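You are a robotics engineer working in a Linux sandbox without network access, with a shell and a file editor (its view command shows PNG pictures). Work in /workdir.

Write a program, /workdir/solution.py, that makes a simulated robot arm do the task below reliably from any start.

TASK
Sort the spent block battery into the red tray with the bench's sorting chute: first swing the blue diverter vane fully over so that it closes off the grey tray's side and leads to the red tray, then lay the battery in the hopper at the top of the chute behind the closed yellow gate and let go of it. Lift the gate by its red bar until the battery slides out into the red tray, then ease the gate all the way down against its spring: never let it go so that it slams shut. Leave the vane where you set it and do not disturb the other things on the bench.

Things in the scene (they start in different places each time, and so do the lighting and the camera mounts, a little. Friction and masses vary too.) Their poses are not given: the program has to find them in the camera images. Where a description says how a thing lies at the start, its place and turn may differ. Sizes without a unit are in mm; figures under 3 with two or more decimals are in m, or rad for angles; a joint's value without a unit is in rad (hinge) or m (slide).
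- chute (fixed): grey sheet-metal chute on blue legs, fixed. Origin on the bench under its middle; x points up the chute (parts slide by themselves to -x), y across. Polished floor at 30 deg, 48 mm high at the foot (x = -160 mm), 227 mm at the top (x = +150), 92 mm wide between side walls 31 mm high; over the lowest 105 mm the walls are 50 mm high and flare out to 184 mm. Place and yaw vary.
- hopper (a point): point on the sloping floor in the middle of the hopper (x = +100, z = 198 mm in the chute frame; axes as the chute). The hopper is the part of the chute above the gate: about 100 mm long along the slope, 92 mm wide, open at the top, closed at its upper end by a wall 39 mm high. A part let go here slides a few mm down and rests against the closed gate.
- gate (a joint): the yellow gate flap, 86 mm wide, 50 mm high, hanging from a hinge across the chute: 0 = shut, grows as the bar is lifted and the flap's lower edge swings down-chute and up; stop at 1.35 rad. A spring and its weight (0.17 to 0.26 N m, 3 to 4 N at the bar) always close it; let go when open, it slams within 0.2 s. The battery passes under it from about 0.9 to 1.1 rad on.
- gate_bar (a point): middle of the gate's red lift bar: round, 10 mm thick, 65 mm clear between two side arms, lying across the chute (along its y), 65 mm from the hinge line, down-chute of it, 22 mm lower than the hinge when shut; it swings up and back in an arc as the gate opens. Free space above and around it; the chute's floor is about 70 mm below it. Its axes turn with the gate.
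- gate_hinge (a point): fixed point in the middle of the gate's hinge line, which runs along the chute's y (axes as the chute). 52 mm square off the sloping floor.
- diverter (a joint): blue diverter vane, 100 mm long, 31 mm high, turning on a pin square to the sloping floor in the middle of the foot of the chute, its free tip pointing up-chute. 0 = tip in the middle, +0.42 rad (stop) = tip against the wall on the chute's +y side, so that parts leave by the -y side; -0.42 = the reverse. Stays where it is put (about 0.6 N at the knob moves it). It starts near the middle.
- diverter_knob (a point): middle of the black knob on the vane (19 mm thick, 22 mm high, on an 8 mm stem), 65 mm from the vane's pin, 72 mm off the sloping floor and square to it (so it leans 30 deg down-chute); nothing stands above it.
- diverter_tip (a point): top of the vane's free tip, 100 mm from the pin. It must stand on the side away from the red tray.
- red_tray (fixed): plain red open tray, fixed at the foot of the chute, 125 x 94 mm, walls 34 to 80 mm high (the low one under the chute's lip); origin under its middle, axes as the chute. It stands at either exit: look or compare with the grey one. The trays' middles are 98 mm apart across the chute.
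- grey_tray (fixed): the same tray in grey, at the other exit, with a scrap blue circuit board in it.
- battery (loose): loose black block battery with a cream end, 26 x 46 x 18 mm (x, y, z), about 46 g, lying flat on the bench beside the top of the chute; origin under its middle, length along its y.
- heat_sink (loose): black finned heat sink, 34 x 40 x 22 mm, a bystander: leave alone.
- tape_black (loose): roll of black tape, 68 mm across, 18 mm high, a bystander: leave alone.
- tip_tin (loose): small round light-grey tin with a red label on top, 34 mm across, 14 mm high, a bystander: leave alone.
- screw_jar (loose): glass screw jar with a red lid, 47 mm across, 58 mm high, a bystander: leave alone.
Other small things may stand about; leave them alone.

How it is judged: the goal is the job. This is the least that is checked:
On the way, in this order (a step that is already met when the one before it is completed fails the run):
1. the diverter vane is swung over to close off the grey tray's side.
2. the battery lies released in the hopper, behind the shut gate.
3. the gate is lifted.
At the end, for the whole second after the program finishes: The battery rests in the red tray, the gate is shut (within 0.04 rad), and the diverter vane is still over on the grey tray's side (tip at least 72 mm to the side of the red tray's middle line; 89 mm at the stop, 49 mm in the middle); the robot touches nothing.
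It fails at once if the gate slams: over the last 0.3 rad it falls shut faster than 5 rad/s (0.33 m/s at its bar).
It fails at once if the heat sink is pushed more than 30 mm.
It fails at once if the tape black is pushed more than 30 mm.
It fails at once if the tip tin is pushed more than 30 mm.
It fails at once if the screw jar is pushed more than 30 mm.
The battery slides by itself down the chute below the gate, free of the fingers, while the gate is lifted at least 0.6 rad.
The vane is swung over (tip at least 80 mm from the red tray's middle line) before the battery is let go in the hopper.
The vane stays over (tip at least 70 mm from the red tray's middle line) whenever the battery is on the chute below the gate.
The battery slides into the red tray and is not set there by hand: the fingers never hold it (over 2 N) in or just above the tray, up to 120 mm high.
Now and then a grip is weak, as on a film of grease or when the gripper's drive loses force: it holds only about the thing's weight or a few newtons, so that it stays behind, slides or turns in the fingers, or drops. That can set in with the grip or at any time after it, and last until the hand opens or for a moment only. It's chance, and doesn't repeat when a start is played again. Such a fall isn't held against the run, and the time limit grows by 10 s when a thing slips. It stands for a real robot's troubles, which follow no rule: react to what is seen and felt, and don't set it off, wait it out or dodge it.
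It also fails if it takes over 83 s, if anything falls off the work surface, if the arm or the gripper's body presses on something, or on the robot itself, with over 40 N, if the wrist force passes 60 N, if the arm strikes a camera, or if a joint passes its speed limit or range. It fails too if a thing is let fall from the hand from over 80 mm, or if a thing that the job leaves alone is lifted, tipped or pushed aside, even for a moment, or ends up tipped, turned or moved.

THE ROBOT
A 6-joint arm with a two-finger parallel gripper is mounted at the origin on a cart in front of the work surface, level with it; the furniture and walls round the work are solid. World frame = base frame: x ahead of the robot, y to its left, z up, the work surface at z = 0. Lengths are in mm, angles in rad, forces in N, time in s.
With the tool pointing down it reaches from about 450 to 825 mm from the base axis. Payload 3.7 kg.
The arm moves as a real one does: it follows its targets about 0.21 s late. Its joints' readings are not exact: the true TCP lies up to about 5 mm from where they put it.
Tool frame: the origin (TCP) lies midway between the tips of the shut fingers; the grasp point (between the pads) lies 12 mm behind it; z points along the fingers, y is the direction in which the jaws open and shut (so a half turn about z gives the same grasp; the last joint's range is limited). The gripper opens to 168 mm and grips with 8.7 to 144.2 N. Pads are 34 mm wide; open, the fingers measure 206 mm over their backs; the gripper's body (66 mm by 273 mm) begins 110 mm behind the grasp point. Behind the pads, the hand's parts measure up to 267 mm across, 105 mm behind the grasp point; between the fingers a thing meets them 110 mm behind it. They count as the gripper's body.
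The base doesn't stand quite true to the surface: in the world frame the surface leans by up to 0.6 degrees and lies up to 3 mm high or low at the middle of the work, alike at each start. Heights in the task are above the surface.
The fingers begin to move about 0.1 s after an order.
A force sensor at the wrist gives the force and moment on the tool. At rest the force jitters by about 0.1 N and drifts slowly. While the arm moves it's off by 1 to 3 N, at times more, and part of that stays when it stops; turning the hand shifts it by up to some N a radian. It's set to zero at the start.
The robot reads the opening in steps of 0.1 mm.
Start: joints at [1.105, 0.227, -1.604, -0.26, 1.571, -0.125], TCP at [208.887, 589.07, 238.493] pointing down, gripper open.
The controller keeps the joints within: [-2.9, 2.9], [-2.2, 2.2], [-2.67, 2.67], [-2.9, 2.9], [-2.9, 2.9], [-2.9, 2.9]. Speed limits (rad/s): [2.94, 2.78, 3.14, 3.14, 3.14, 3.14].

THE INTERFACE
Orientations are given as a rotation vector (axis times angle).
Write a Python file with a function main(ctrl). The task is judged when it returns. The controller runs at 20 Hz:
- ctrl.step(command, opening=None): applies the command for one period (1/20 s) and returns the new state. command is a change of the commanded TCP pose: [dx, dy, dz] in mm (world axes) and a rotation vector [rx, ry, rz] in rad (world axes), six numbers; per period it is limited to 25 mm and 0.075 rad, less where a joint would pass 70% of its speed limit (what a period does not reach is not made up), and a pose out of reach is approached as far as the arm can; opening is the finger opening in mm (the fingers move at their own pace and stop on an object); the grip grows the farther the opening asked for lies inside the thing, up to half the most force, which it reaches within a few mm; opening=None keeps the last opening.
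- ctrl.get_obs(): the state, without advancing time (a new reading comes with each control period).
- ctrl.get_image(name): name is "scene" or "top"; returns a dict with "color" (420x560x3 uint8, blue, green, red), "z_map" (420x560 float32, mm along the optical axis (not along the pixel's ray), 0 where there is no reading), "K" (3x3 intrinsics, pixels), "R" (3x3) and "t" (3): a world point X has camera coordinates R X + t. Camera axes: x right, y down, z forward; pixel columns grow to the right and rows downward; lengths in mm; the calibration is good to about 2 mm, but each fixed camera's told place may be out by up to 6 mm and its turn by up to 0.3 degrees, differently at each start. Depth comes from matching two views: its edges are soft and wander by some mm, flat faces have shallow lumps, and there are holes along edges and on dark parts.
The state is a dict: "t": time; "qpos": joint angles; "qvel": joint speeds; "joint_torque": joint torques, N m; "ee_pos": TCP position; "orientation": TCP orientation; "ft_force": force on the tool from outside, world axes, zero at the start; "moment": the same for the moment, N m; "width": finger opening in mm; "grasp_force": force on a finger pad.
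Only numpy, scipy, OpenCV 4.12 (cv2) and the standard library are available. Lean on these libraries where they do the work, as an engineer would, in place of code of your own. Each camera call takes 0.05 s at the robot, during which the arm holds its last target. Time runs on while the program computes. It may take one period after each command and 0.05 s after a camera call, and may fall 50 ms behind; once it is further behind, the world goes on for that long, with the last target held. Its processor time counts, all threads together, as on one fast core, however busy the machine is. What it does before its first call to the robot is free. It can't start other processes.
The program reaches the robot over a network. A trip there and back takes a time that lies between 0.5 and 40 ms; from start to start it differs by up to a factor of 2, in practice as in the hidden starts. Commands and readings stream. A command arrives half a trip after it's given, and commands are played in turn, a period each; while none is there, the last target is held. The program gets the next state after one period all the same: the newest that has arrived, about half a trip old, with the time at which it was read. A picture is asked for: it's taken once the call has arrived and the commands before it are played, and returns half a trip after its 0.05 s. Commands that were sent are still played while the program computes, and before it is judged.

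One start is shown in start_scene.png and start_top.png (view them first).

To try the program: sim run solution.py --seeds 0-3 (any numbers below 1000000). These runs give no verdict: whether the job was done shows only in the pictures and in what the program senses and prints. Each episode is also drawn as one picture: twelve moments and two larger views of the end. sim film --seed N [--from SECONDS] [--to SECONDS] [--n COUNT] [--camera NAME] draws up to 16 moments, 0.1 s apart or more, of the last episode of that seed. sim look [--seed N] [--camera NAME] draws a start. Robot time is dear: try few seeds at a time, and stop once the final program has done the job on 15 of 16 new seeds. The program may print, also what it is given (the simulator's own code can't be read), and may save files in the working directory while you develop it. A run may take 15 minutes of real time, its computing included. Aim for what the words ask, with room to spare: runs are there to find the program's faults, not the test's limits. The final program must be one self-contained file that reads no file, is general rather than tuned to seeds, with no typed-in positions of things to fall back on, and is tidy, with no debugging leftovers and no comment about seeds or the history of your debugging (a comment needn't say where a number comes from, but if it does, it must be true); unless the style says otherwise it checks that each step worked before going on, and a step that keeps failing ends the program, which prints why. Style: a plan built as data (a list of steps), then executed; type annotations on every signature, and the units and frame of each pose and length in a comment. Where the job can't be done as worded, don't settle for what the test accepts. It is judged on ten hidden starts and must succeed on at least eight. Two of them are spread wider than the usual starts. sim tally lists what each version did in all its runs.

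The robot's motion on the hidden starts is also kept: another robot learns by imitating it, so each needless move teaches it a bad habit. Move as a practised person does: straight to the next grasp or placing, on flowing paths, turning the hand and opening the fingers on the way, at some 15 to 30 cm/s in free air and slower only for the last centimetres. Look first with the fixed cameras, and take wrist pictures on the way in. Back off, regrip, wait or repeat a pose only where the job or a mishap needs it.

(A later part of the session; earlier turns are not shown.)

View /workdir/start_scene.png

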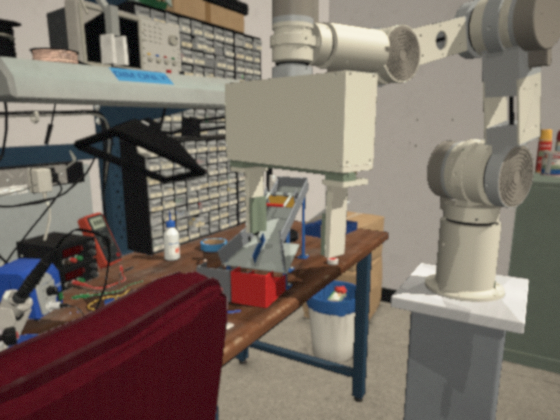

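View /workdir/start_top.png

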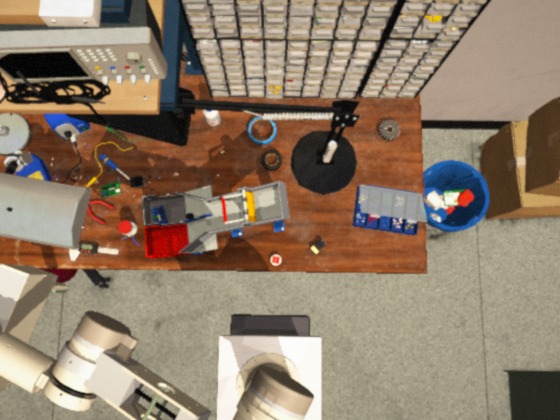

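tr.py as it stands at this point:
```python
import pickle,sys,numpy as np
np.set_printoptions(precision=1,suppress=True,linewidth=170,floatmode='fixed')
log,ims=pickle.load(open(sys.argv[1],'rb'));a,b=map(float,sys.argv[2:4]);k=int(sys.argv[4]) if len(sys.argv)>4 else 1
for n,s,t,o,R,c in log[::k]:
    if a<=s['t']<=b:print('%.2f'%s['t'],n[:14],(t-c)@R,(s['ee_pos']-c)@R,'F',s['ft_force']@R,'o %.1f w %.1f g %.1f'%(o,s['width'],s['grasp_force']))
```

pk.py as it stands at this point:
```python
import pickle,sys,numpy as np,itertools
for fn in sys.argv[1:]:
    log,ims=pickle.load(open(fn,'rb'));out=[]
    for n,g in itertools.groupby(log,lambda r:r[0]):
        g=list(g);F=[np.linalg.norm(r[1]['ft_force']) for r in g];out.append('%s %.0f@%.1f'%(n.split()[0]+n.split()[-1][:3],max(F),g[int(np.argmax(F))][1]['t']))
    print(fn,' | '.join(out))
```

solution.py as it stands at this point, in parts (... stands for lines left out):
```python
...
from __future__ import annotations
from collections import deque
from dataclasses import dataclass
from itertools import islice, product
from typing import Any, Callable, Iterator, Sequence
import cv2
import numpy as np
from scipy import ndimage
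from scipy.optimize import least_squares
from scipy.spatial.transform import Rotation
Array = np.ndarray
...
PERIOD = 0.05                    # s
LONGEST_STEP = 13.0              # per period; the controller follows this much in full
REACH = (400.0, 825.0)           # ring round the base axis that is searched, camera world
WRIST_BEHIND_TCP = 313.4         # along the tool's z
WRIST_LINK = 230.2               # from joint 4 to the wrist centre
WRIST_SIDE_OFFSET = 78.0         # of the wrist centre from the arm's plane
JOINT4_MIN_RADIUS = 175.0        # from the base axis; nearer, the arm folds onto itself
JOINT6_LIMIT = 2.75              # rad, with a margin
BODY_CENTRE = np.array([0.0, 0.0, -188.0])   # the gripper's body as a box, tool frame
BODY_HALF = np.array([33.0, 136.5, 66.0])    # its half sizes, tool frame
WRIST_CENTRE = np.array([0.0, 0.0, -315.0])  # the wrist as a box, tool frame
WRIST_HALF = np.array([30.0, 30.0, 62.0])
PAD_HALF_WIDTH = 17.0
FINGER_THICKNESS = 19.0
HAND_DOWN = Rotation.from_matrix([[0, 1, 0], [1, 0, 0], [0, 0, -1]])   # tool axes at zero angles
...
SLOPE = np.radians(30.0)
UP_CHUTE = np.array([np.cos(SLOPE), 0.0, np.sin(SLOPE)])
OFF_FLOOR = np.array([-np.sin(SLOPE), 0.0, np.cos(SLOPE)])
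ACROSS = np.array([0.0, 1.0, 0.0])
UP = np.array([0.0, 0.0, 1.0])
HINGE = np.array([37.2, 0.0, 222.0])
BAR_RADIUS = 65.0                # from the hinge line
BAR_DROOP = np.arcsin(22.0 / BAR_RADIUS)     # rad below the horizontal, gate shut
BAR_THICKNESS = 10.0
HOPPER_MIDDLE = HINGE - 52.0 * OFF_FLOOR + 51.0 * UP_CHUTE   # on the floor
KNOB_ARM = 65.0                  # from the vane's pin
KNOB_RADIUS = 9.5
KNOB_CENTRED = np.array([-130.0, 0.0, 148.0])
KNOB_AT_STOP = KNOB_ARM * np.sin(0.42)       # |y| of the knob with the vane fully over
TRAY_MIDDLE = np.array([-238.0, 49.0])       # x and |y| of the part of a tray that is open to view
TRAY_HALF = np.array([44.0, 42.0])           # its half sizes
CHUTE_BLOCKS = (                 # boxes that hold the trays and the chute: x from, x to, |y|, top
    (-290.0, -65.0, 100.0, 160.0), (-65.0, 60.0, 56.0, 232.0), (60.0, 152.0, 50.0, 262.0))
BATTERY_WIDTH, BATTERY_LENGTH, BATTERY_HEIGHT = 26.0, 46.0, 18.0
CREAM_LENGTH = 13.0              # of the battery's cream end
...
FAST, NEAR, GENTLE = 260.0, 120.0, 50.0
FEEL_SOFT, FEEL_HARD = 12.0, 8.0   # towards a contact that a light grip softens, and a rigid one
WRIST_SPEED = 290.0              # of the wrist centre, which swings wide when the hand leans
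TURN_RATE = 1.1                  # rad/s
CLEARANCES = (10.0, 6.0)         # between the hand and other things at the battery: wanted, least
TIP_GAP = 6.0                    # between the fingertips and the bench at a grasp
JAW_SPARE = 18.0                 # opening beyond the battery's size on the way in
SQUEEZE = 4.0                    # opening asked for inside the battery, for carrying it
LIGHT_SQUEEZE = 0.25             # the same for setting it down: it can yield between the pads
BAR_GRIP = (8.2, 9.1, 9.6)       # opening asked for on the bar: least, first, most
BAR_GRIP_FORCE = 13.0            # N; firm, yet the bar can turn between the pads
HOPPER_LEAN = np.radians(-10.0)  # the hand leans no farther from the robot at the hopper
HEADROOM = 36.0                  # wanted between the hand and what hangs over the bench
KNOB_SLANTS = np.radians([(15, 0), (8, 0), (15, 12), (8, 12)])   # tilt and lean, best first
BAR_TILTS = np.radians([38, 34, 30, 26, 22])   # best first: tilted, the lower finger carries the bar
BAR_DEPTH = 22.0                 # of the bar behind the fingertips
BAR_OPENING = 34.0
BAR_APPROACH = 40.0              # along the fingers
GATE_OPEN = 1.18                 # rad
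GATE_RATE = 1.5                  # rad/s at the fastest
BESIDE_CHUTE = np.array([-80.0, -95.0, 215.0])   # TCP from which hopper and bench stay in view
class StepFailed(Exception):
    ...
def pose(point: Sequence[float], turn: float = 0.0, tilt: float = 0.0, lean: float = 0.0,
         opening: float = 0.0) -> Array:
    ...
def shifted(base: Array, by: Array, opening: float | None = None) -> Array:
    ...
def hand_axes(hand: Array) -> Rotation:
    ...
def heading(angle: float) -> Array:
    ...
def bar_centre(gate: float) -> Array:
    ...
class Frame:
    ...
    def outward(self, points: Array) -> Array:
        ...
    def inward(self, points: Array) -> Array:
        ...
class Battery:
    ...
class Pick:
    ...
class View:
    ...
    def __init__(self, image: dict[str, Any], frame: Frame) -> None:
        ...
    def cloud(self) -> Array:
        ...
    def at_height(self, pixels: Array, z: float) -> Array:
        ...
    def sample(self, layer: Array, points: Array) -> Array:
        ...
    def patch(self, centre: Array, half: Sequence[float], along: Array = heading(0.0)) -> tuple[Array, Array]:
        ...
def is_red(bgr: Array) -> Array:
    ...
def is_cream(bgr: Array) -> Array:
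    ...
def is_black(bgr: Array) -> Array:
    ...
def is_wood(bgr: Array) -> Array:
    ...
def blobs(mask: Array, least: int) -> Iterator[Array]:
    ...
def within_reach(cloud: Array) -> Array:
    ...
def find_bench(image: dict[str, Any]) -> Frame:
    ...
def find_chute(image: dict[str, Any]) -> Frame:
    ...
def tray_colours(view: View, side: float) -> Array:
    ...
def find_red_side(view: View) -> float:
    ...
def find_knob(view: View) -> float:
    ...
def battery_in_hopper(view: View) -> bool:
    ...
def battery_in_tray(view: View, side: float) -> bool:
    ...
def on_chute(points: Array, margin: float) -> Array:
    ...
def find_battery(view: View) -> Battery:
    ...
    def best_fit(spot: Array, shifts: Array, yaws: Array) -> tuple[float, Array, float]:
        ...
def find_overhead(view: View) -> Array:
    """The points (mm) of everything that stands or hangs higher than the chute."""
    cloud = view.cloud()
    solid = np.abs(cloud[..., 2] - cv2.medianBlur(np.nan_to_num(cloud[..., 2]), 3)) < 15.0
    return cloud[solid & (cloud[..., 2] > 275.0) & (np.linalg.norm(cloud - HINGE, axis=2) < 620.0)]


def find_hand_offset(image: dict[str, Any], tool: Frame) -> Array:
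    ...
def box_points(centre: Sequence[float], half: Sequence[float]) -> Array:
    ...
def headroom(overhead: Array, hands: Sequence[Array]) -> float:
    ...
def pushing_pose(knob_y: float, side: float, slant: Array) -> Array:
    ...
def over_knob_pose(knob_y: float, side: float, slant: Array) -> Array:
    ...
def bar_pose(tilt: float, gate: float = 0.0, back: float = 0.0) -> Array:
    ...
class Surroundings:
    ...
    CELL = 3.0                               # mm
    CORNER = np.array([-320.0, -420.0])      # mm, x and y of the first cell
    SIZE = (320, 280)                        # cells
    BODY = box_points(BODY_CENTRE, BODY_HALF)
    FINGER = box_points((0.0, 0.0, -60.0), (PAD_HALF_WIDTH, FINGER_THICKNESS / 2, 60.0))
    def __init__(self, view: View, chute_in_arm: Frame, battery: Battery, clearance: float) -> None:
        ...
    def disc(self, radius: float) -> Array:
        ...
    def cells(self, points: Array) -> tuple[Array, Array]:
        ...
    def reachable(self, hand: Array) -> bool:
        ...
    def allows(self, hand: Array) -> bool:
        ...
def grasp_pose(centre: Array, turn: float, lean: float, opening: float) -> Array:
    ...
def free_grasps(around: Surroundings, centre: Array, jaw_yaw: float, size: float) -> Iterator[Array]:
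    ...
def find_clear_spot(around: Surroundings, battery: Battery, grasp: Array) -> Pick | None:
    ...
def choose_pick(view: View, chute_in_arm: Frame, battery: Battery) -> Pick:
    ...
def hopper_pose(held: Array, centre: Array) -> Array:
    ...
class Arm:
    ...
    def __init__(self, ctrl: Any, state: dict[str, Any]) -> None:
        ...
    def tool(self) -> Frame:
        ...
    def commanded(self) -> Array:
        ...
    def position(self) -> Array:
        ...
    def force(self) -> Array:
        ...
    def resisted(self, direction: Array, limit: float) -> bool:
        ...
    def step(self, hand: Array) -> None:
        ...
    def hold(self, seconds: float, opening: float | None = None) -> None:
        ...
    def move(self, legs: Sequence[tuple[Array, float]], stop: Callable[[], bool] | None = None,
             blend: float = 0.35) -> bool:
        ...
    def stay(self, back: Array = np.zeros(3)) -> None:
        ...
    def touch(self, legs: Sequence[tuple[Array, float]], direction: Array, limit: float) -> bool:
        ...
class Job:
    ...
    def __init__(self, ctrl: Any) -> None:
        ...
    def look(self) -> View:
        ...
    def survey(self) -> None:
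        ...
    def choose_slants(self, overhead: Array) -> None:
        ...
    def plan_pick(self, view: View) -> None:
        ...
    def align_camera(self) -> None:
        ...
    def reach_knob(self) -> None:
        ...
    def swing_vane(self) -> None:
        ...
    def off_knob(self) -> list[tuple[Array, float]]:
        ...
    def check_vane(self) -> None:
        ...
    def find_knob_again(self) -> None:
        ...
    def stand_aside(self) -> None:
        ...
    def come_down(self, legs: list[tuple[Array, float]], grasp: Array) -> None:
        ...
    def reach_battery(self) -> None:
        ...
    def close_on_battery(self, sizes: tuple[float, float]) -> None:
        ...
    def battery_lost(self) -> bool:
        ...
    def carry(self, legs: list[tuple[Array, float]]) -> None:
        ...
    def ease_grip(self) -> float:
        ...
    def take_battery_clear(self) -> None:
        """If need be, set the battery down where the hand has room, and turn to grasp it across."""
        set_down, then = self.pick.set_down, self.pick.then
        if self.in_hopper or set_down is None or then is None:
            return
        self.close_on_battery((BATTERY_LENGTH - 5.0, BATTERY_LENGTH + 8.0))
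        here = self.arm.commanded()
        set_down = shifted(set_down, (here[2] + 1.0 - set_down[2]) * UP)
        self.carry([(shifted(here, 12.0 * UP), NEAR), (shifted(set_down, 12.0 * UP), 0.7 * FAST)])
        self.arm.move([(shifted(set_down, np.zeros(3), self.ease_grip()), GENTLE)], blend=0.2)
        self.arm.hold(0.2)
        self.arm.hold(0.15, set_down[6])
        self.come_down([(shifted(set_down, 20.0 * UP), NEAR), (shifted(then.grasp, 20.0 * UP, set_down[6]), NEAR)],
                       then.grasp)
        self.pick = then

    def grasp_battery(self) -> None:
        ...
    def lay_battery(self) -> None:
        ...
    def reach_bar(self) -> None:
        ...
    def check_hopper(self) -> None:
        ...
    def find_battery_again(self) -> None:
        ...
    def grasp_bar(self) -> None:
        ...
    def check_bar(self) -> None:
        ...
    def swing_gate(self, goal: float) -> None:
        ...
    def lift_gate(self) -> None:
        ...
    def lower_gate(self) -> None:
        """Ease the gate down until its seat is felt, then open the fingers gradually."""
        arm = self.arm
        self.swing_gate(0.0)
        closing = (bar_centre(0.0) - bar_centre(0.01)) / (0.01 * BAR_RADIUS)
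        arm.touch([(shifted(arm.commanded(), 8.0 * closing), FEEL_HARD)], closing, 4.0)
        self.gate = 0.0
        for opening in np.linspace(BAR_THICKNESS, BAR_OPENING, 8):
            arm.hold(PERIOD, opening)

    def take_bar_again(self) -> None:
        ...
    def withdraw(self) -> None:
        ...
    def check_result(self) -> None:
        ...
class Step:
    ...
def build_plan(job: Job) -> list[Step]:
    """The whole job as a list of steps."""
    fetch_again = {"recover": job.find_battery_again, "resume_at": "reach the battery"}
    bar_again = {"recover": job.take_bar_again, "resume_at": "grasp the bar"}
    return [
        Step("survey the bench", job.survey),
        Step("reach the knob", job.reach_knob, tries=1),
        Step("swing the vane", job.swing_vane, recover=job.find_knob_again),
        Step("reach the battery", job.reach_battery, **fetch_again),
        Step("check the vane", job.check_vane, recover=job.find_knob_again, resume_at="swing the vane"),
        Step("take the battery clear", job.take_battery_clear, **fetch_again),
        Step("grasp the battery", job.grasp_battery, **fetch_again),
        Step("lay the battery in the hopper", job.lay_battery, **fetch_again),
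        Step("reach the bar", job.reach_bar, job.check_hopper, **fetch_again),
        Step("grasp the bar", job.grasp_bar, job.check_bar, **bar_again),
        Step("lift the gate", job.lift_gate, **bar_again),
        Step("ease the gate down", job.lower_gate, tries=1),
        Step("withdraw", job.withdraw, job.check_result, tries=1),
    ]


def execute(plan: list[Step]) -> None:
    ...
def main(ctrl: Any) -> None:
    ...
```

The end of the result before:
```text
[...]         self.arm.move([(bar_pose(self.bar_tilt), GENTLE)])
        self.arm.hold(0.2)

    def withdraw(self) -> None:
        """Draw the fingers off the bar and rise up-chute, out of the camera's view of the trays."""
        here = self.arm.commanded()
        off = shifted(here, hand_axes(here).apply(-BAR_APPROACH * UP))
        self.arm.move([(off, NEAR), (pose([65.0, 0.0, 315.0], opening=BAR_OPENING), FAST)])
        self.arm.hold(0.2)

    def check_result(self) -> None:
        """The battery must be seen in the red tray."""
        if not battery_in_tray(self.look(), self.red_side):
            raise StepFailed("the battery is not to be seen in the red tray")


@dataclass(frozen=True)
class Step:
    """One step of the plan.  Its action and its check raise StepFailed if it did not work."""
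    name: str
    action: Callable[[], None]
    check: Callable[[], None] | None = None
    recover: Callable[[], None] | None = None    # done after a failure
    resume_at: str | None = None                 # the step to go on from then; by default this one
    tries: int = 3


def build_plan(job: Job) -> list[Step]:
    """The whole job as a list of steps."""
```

```bash
cd /workdir; python3 tr.py exp/r_544_61.pkl 9.1 12 | cut -c1-6,21-; sim film --seed 10 --from 9.6 --to 11.14 --n 8 --camera scene
```

View /workdir/pics/film_27_10.png

```text
9.13 r[215.3 -36.6   6.3] [215.9 -35.8  14.8] F [-0.1  0.2 -0.9] o 64.0 w 63.9 g 0.0
9.18 r[215.3 -36.6   6.0] [215.8 -35.8  12.7] F [ 0.2  0.2 -0.6] o 64.0 w 63.9 g 0.0
9.31 t[215.3 -36.6   6.0] [215.6 -35.8   9.5] F [ 0.2 -0.2 -0.8] o 60.0 w 63.9 g 0.0
9.36 t[215.3 -36.6   6.0] [215.6 -35.8   8.8] F [ 0.3 -0.1 -0.4] o 56.0 w 63.9 g 0.0
9.41 t[215.3 -36.6   6.0] [215.5 -35.8   8.3] F [ 0.3 -0.2 -0.2] o 52.0 w 62.3 g 0.0
9.46 t[215.3 -36.6   6.0] [215.5 -35.9   8.0] F [ 0.2 -0.0 -0.3] o 48.3 w 59.3 g 0.0
9.51 t[215.3 -36.6   6.0] [215.4 -35.8   7.9] F [0.4 1.2 1.1] o 45.3 w 55.6 g 0.5
9.56 t[215.3 -36.6   6.0] [215.4 -35.7   7.8] F [0.2 1.4 1.2] o 41.6 w 51.7 g 0.9
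9.61 t[215.3 -36.6   6.0] [215.4 -35.5   7.8] F [0.3 2.1 2.3] o 37.7 w 48.2 g 1.3
9.66 t[215.3 -36.6   6.0] [215.4 -35.5   7.8] F [0.2 1.9 5.1] o 34.2 w 45.7 g 72.4
9.71 t[215.3 -36.6   6.0] [215.4 -35.4   7.8] F [-1.2 -3.1 12.7] o 31.7 w 45.7 g 74.6
9.76 t[215.3 -36.6   6.0] [215.4 -35.4   7.8] F [-1.0 -4.1 13.3] o 41.7 w 45.7 g 75.0
9.81 t[215.3 -36.6   6.8] [215.4 -35.4   7.8] F [-1.1 -4.0 13.3] o 41.7 w 45.7 g 75.0
9.86 t[215.3 -36.6   8.5] [215.4 -35.4   7.8] F [-1.1 -4.0 13.3] o 41.7 w 45.7 g 75.0
9.91 t[215.3 -37.9  10.3] [215.4 -35.4   7.8] F [-0.6 -3.0 11.3] o 41.7 w 45.7 g 74.7
9.96 t[215.3 -40.4  12.0] [215.3 -35.6   7.8] F [1.0 2.4 2.4] o 41.7 w 45.7 g 72.3
10.01  [215.3 -44.3  13.8] [215.0 -36.4   7.9] F [ 0.3  0.3 -0.6] o 41.7 w 45.7 g 72.1
10.06  [215.3 -49.5  15.6] [214.5 -37.9   8.3] F [ 0.4  0.2 -1.6] o 41.7 w 45.7 g 72.1
10.11  [215.3 -55.9  17.4] [214.1 -39.7   9.5] F [ 0.4  0.1 -0.9] o 41.7 w 45.7 g 72.1
10.16  [215.3 -63.7  18.4] [214.1 -42.2  11.3] F [-0.0  0.8 -0.6] o 41.7 w 45.7 g 72.1
10.21  [215.3 -72.2  18.6] [214.2 -45.7  13.3] F [-0.2  1.0 -0.3] o 41.7 w 45.7 g 72.1
10.26  [215.3 -79.5  18.7] [214.3 -50.6  15.1] F [1.1 0.3 0.4] o 41.7 w 45.7 g 72.1
10.31  [215.3 -85.5  18.8] [214.5 -56.5  16.8] F [ 0.6  0.4 -0.3] o 41.7 w 45.7 g 72.1
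10.36  [215.3 -90.2  18.9] [214.7 -62.9  18.1] F [ 0.4  1.1 -0.8] o 41.7 w 45.7 g 72.1
10.41  [215.3 -93.7  19.0] [214.9 -69.6  19.0] F [ 0.3  1.1 -0.7] o 41.7 w 45.7 g 72.1
10.46  [215.3 -95.8  19.0] [215.0 -76.0  19.5] F [ 1.4  0.5 -0.9] o 41.7 w 45.7 g 72.1
10.51  [215.3 -96.6  19.0] [215.0 -81.7  19.9] F [ 1.4 -0.5 -0.6] o 41.7 w 45.7 g 72.1
10.56  [215.3 -96.6  18.4] [215.1 -86.4  20.1] F [ 1.0 -0.9 -0.3] o 45.4 w 45.7 g 72.1
10.61  [215.3 -96.6  17.1] [215.2 -89.8  20.2] F [ 0.5 -0.9 -0.8] o 45.4 w 45.7 g 72.1
10.66  [215.3 -96.6  15.3] [215.3 -92.1  20.2] F [ 0.4 -0.6 -0.1] o 45.4 w 45.8 g 30.3
10.71  [215.3 -96.6  12.8] [215.4 -93.4  19.9] F [ 0.5 -0.7 -0.4] o 45.4 w 45.8 g 19.9
10.76  [215.3 -96.6  10.4] [215.4 -94.1  19.4] F [ 0.6 -0.6  0.5] o 45.4 w 45.8 g 19.9
10.81  [215.3 -96.6   8.6] [215.5 -94.4  18.3] F [0.4 0.1 0.9] o 45.4 w 45.8 g 19.9
10.86  [215.3 -96.6   7.5] [215.4 -94.8  16.5] F [ 0.2 -0.3 -0.3] o 45.4 w 45.8 g 19.9
10.91  [215.3 -96.6   7.0] [215.2 -95.4  14.1] F [-0.2 -0.1 -0.3] o 45.4 w 45.8 g 19.9
10.96  [215.3 -96.6   7.0] [214.9 -96.2  11.6] F [-0.4  0.3 -1.3] o 45.4 w 45.8 g 19.9
11.01  [215.3 -96.6   7.0] [214.7 -96.9   9.4] F [-0.4 -0.1 -1.6] o 45.4 w 45.8 g 19.9
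11.06  [215.3 -96.6   7.0] [214.5 -97.4   7.9] F [ 0.2 -0.4 -1.5] o 45.4 w 45.8 g 19.9
11.11  [215.3 -96.6   7.0] [214.6 -97.2   7.5] F [-15.4 -44.2  62.2] o 45.4 w 45.8 g 60.5
picture: /workdir/pics/part_0_10.png
```

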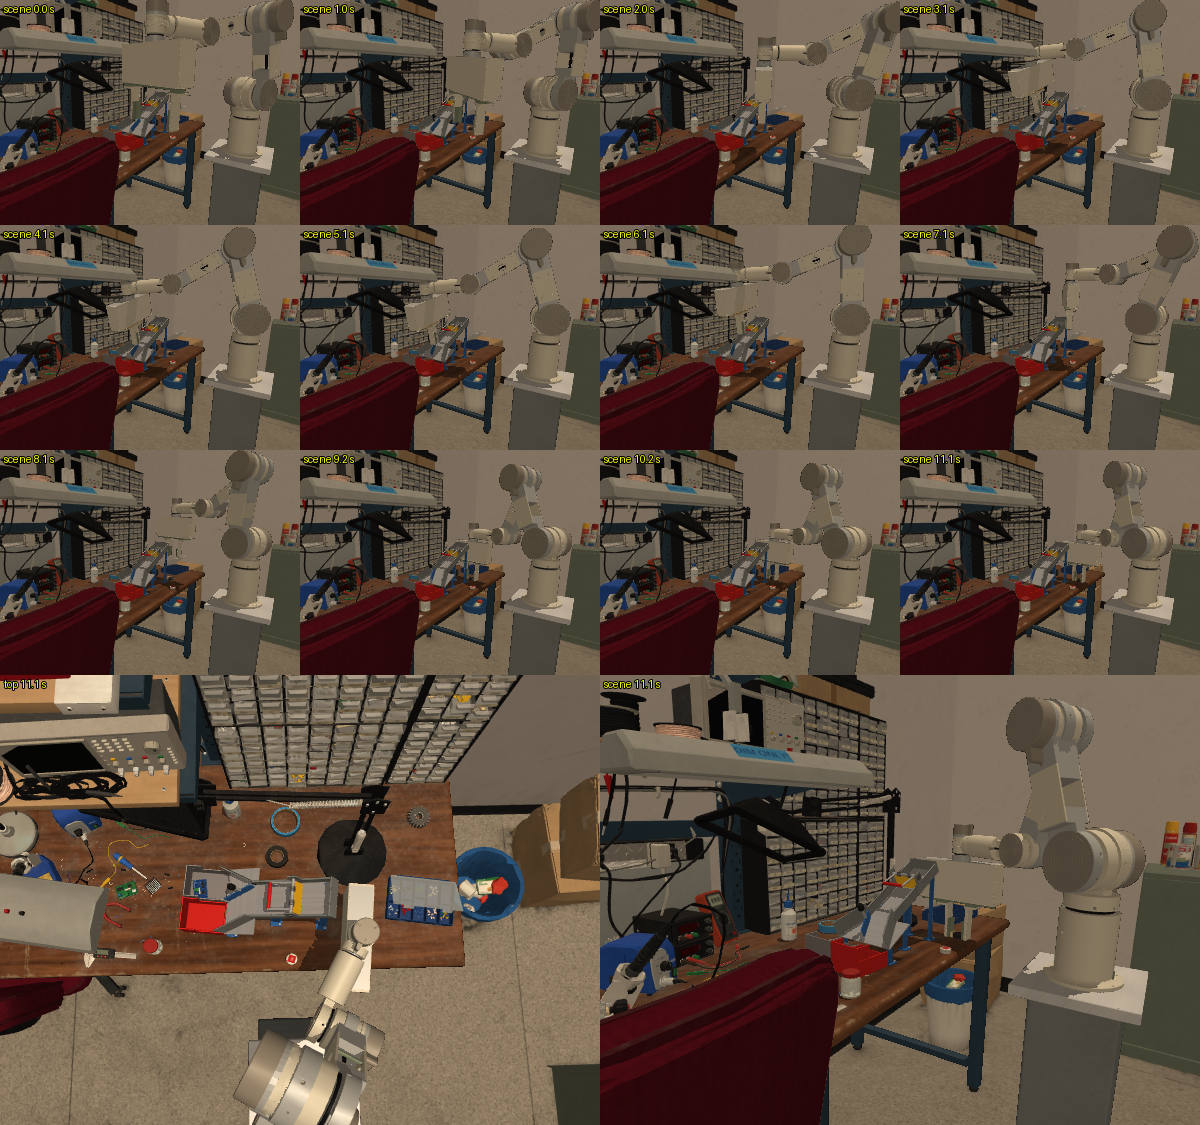

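```bash
cd /workdir; python3 - <<'E'
s=open('solution.py').read()
def rep(a,b):
    global s
    assert s.count(a)==1,(s.count(a),a);s=s.replace(a,b)
def between(a,b,new):
    global s
    i=s.index(a);j=s.index(b,i);s=s[:i]+new+s[j:]
between("        set_down = shifted(set_down, (here[2] + 1.0","        self.come_down([(shifted(set_down",'''        set_down = shifted(set_down, (self.arm.position()[2] - set_down[2]) * UP)
        self.carry([(shifted(here, 13.0 * UP), NEAR), (shifted(set_down, 10.0 * UP), 0.7 * FAST)])
        grip = self.ease_grip()
        if not self.arm.touch([(shifted(set_down, 4.5 * UP, grip), 0.5 * GENTLE),
                               (shifted(set_down, -5.0 * UP, grip), FEEL_HARD)], -UP, 3.0):
            raise StepFailed("the bench was not felt under the battery")
        self.arm.hold(0.15, set_down[6])
''')
rep("LIGHT_SQUEEZE = 0.25 ","LIGHT_SQUEEZE = 0.1  ")
rep('''higher than the chute."""''','''higher than the chute, with room above it."""''')
rep("    return cloud[solid & (cloud[..., 2] > 275.0) & (np.linalg.norm(cloud - HINGE, axis=2) < 620.0)]","    points = cloud[solid & (cloud[..., 2] > 275.0) & (np.linalg.norm(cloud - HINGE, axis=2) < 620.0)][::2]\n    return np.vstack([points, points + 50.0 * UP])")
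rep("HEADROOM = 36.0","HEADROOM = 30.0")
rep('''        arm.touch([(shifted(arm.commanded(), 8.0 * closing), FEEL_HARD)], closing, 4.0)
''','''        # A grip too weak to press the gate onto its seat lets the fingers slide on past it, which also shuts it.
        arm.touch([(shifted(arm.commanded(), 8.0 * closing), FEEL_HARD)], closing, 4.0)
        if (arm.position() - self.bar_grip[:3]) @ closing < -7.0:
            raise StepFailed("something holds the gate open")
''')
rep('''        # A grip too weak to press the gate onto its seat lets the fingers slide on past it, which also shuts it.
''','')
rep("Ease the gate down until its seat is felt, then open the fingers gradually.","Ease the gate down onto its seat, which must be where it was lifted from, and let go gradually.")
rep('Step("ease the gate down", job.lower_gate, tries=1)','Step("ease the gate down", job.lower_gate, tries=2)')
open('solution.py','w').write(s)
E
python3 t6.py 2 > o.txt & cat solution.py tail.py > dev.py; sim run dev.py --seeds 10; wait; grep -A3 -E "(knob|vane|bar|withdraw)', '(env)" o.txt; python3 pk.py exp/r_544_61.pkl;python3 tr.py exp/r_544_61.pkl 10.5 12.2 | cut -c1-6,21-
```

```text
seed 10: stopped at 12.11 s: the force at the wrist passed 60 N (12.11 s, 0.12 s of it while the program computed)
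  peaks (forces smoothed over 0.04 s; joint_speed as a share of its limit): {'wrist_N': 73.43, 'joint_speed': 0.53}
  printed:
     0.00 survey the bench [-486.5 -390.9  240.5] w 168.0 g 0.0 [0. 0. 0.]  (array([215., -37.,   6.,  82.,   0.]), True, array([544.,  61.,  -5.]), -1.0, array([15.,  0., 38.]))
     2.98 reach the knob [-135.6  -38.9  181. ] w 0.4 g 0.0 [-0.3  0.8 -0.1]  
     5.37 swing the vane [-129.2    0.8  137.5] w 0.4 g 8.2 [  1.3 -16.4  12.1] [[1.9, 1.2, -2.8], [-0.5, 5.1, -3.1]] 
     9.32 reach the battery [215.8 -35.8  12.8] w 63.9 g 0.0 [ 0.4 -0.1 -1.4]  
     9.32 check the vane [215.8 -35.8  12.8] w 63.9 g 0.0 [ 0.4 -0.1 -1.4]  
    /workdir/exp/r_544_61.pkl
seed 10 drawn, picture: /workdir/pics/film_28_10.png
1 run
('reach_knob', 'env', 'body') 144
     (10, 9, 5, [486.0, 133.0, -78.0, 1.0, 15.0, 0.0, 30.0], [497.0, 410.0, 525.0], [-135.0, 36.0, 181.0])
     (11, 0, 1, [493.0, 125.0, -98.0, -1.0, 15.0, 12.0, 30.0], [390.0, 410.0, 525.0], [-135.0, -33.0, 182.0])
     (11, 9, 6, [497.0, 140.0, -89.0, -1.0, 15.0, 0.0, 26.0], [485.0, 410.0, 525.0], [-135.0, -35.0, 181.0])
--
('swing_vane', 'env', 'body') 144
     (9, 9, 5, [486.0, 133.0, -78.0, 1.0, 15.0, 0.0, 30.0], [497.0, 410.0, 525.0], [-133.0, 36.0, 169.0])
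     (11, 0, 1, [493.0, 125.0, -98.0, -1.0, 15.0, 12.0, 30.0], [390.0, 410.0, 525.0], [-135.0, -33.0, 181.0])
     (11, 1, 10, [523.0, 137.0, -86.0, 1.0, 15.0, 0.0, 30.0], [545.0, 410.0, 525.0], [-134.0, 35.0, 173.0])
--
('reach_bar', 'env', 'body') 144
     (1, 4, 2, [544.0, 136.0, -97.0, -1.0, 8.0, 0.0, 38.0], [545.0, 410.0, 490.0], [-28.0, -0.0, 212.0])
     (1, 10, 8, [516.0, 128.0, -102.0, -1.0, 8.0, 0.0, 38.0], [545.0, 410.0, 490.0], [-28.0, -0.0, 208.0])
     (3, 5, 4, [593.0, 137.0, -87.0, -1.0, 15.0, 12.0, 38.0], [545.0, 414.0, 490.0], [-28.0, 0.0, 212.0])
--
('withdraw', 'env', 'body') 144
     (1, 4, 2, [544.0, 136.0, -97.0, -1.0, 8.0, 0.0, 38.0], [545.0, 410.0, 490.0], [-27.0, -0.0, 206.0])
     (3, 5, 4, [593.0, 137.0, -87.0, -1.0, 15.0, 12.0, 38.0], [545.0, 410.0, 490.0], [-28.0, -0.0, 211.0])
     (3, 10, 8, [516.0, 128.0, -102.0, -1.0, 8.0, 0.0, 38.0], [545.0, 410.0, 490.0], [-27.0, 0.0, 206.0])
exp/r_544_61.pkl reachkno 2@2.8 | swingvan 15@5.3 | reachbat 20@5.4 | takecle 82@12.1
10.54  [215.3 -93.2  17.6] [214.9 -68.4  18.6] F [ 1.1  0.2 -0.7] o 41.7 w 45.7 g 72.1
10.59  [215.3 -95.6  17.5] [215.0 -74.9  18.9] F [ 0.1 -0.9 -0.7] o 41.7 w 45.7 g 72.1
10.64  [215.3 -96.6  17.5] [215.1 -80.8  19.0] F [ 0.3 -1.4 -0.7] o 41.7 w 45.7 g 72.1
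10.69  [215.3 -96.6  17.3] [215.1 -85.7  19.0] F [ 0.5 -1.7 -0.8] o 45.6 w 45.7 g 72.1
10.74  [215.3 -96.6  16.8] [215.2 -89.4  19.0] F [ 0.6 -1.2  0.4] o 45.6 w 45.7 g 72.1
10.79  [215.3 -96.6  16.0] [215.3 -91.9  18.9] F [ 0.2 -1.1  0.3] o 45.6 w 45.8 g 26.1
10.84  [215.3 -96.6  15.0] [215.3 -93.4  18.6] F [ 0.4 -0.8 -0.5] o 45.6 w 46.0 g 14.6
10.89  [215.3 -96.6  13.9] [215.3 -94.3  18.3] F [ 0.1 -0.6 -0.4] o 45.6 w 46.0 g 14.5
10.94  [215.3 -96.6  12.9] [215.3 -94.8  17.8] F [ 0.0 -0.2 -0.2] o 45.6 w 46.0 g 14.5
10.99  [215.3 -96.6  12.1] [215.3 -95.1  17.1] F [-0.0  0.1 -0.2] o 45.6 w 46.0 g 14.5
11.04  [215.3 -96.6  11.4] [215.1 -95.4  16.1] F [ 0.3 -0.4 -0.7] o 45.6 w 46.0 g 14.5
11.09  [215.3 -96.6  11.0] [215.0 -95.9  14.9] F [-0.0 -0.3 -0.0] o 45.6 w 46.0 g 14.5
11.14  [215.3 -96.6  10.6] [214.9 -96.3  13.7] F [ 0.1  0.4 -0.2] o 45.6 w 46.0 g 14.5
11.19  [215.3 -96.6  10.2] [214.8 -96.6  12.7] F [ 0.1  0.0 -0.7] o 45.6 w 46.0 g 14.5
11.24  [215.3 -96.6   9.8] [214.8 -96.7  11.9] F [ 0.1  0.0 -0.7] o 45.6 w 46.0 g 14.5
11.29  [215.3 -96.6   9.4] [214.9 -96.7  11.4] F [ 0.3  0.0 -0.7] o 45.6 w 46.0 g 14.5
11.34  [215.3 -96.6   9.0] [214.9 -96.6  11.1] F [ 0.2 -0.1 -0.2] o 45.6 w 46.0 g 14.5
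11.39  [215.3 -96.6   8.6] [215.0 -96.5  10.8] F [ 0.1 -0.1 -0.4] o 45.6 w 46.0 g 14.5
11.44  [215.3 -96.6   8.2] [215.0 -96.5  10.5] F [ 0.2 -0.2 -0.4] o 45.6 w 46.0 g 14.5
11.49  [215.3 -96.6   7.8] [215.1 -96.4  10.1] F [ 0.1  0.1 -0.3] o 45.6 w 46.0 g 14.5
11.54  [215.3 -96.6   7.4] [215.1 -96.4   9.8] F [-0.1 -0.0 -0.3] o 45.6 w 46.0 g 14.5
11.59  [215.3 -96.6   7.0] [215.1 -96.4   9.4] F [ 0.3  0.2 -0.2] o 45.6 w 46.0 g 14.5
11.64  [215.3 -96.6   6.6] [215.1 -96.4   8.9] F [ 0.1 -0.1 -0.3] o 45.6 w 46.0 g 14.5
11.69  [215.3 -96.6   6.2] [215.1 -96.5   8.5] F [ 0.2 -0.2 -0.4] o 45.6 w 46.0 g 14.5
11.74  [215.3 -96.6   5.8] [215.1 -96.5   8.1] F [ 0.1  0.0 -0.4] o 45.6 w 46.0 g 14.5
11.79  [215.3 -96.6   5.4] [215.1 -96.5   7.7] F [-0.1 -0.0 -0.5] o 45.6 w 46.0 g 14.5
11.84  [215.3 -96.6   5.0] [215.1 -96.5   7.3] F [-0.0 -0.3  0.0] o 45.6 w 46.0 g 14.9
11.89  [215.3 -96.6   4.6] [215.2 -96.2   7.2] F [-3.1 -8.6 18.1] o 45.6 w 46.0 g 21.1
11.94  [215.2 -96.2   7.7] [215.4 -95.8   7.2] F [-1.8 -5.5 19.7] o 45.6 w 46.0 g 16.2
11.99  [215.2 -96.2   7.7] [215.5 -95.5   7.1] F [-2.5 -7.7 27.9] o 64.0 w 46.0 g 15.5
12.04  [215.2 -96.2   7.7] [215.5 -95.5   7.1] F [ 0.0 -0.5 14.9] o 64.0 w 46.0 g 15.6
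12.09  [215.2 -96.2   7.7] [215.5 -96.2   7.0] F [-12.3 -50.6  62.7] o 64.0 w 47.6 g 32.3
```

```bash
cd /workdir; cat > tail_z.py <<'E'

def main(ctrl):
    np.set_printoptions(suppress=True,precision=1)
    j=Job(ctrl);j.survey();j.reach_knob();j.swing_vane();a=j.arm
    g=j.pick.grasp.copy();j.pick=Pick(shifted(g,8*UP),j.pick.centre);j.reach_battery()
    a.touch([(shifted(g,-14*UP),7.)],-UP,2.5);p=a.state['ee_pos'];c=17*abs(np.sin(g[5]))
    print('BENCH chute z %.1f'%(a.position()[2]-c),'ee',p-[0,0,c],'lean %.0f'%np.degrees(g[5]),'origin arm z %.1f cam z %.1f'%(a.chute.origin[2],j.chute.origin[2]),'tilt',j.chute.axes.apply(UP)[:2]*1000,np.array(j.offsets).tolist().__repr__()[:0])
    a.move([(shifted(g,10*UP),50.)])
E
cat solution.py tail_z.py > dev.py; sim run dev.py --seeds 12-17 | grep -E "BENCH|seed.*(ran|stop)|peaks|Error"
```

```text
seed 12: ran (12.6 s, 0.1 s of it while the program computed)
  peaks (forces smoothed over 0.04 s; joint_speed as a share of its limit): {'wrist_N': 57.05, 'joint_speed': 0.52}
    BENCH chute z 6.6 ee [ 492.3 -191.3    6.2] lean 0 origin arm z -1.3 cam z -1.8 tilt [-8.   4.6] 
seed 13: stopped at 11.38 s: the force at the wrist passed 60 N (11.38 s, 0.11 s of it while the program computed)
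  peaks (forces smoothed over 0.04 s; joint_speed as a share of its limit): {'wrist_N': 61.22, 'joint_speed': 0.29}
    BENCH chute z 2.9 ee [ 407.9 -319.5    6.8] lean 0 origin arm z 2.7 cam z 12.8 tilt [-9.3  6.3] 
seed 14: stopped at 11.14 s: the force at the wrist passed 60 N (11.14 s, 0.16 s of it while the program computed)
  peaks (forces smoothed over 0.04 s; joint_speed as a share of its limit): {'wrist_N': 63.42, 'joint_speed': 0.29}
seed 15: ran (12.59 s, 0.14 s of it while the program computed)
  peaks (forces smoothed over 0.04 s; joint_speed as a share of its limit): {'wrist_N': 51.42, 'joint_speed': 0.31}
    BENCH chute z 5.2 ee [ 428.3 -113.     4.8] lean -5 origin arm z -0.9 cam z 1.7 tilt [0.1 2.9] 
seed 16: stopped at 10.56 s: the force at the wrist passed 60 N (10.56 s, 0.07 s of it while the program computed)
  peaks (forces smoothed over 0.04 s; joint_speed as a share of its limit): {'wrist_N': 60.93, 'joint_speed': 0.38}
seed 17: stopped at 11.20 s: the force at the wrist passed 60 N (11.2 s, 0.07 s of it while the program computed)
  peaks (forces smoothed over 0.04 s; joint_speed as a share of its limit): {'wrist_N': 62.11, 'joint_speed': 0.3}
    BENCH chute z 1.8 ee [ 416.6 -221.2    5.9] lean 0 origin arm z 2.2 cam z 5.2 tilt [-1.9  7.3]
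```

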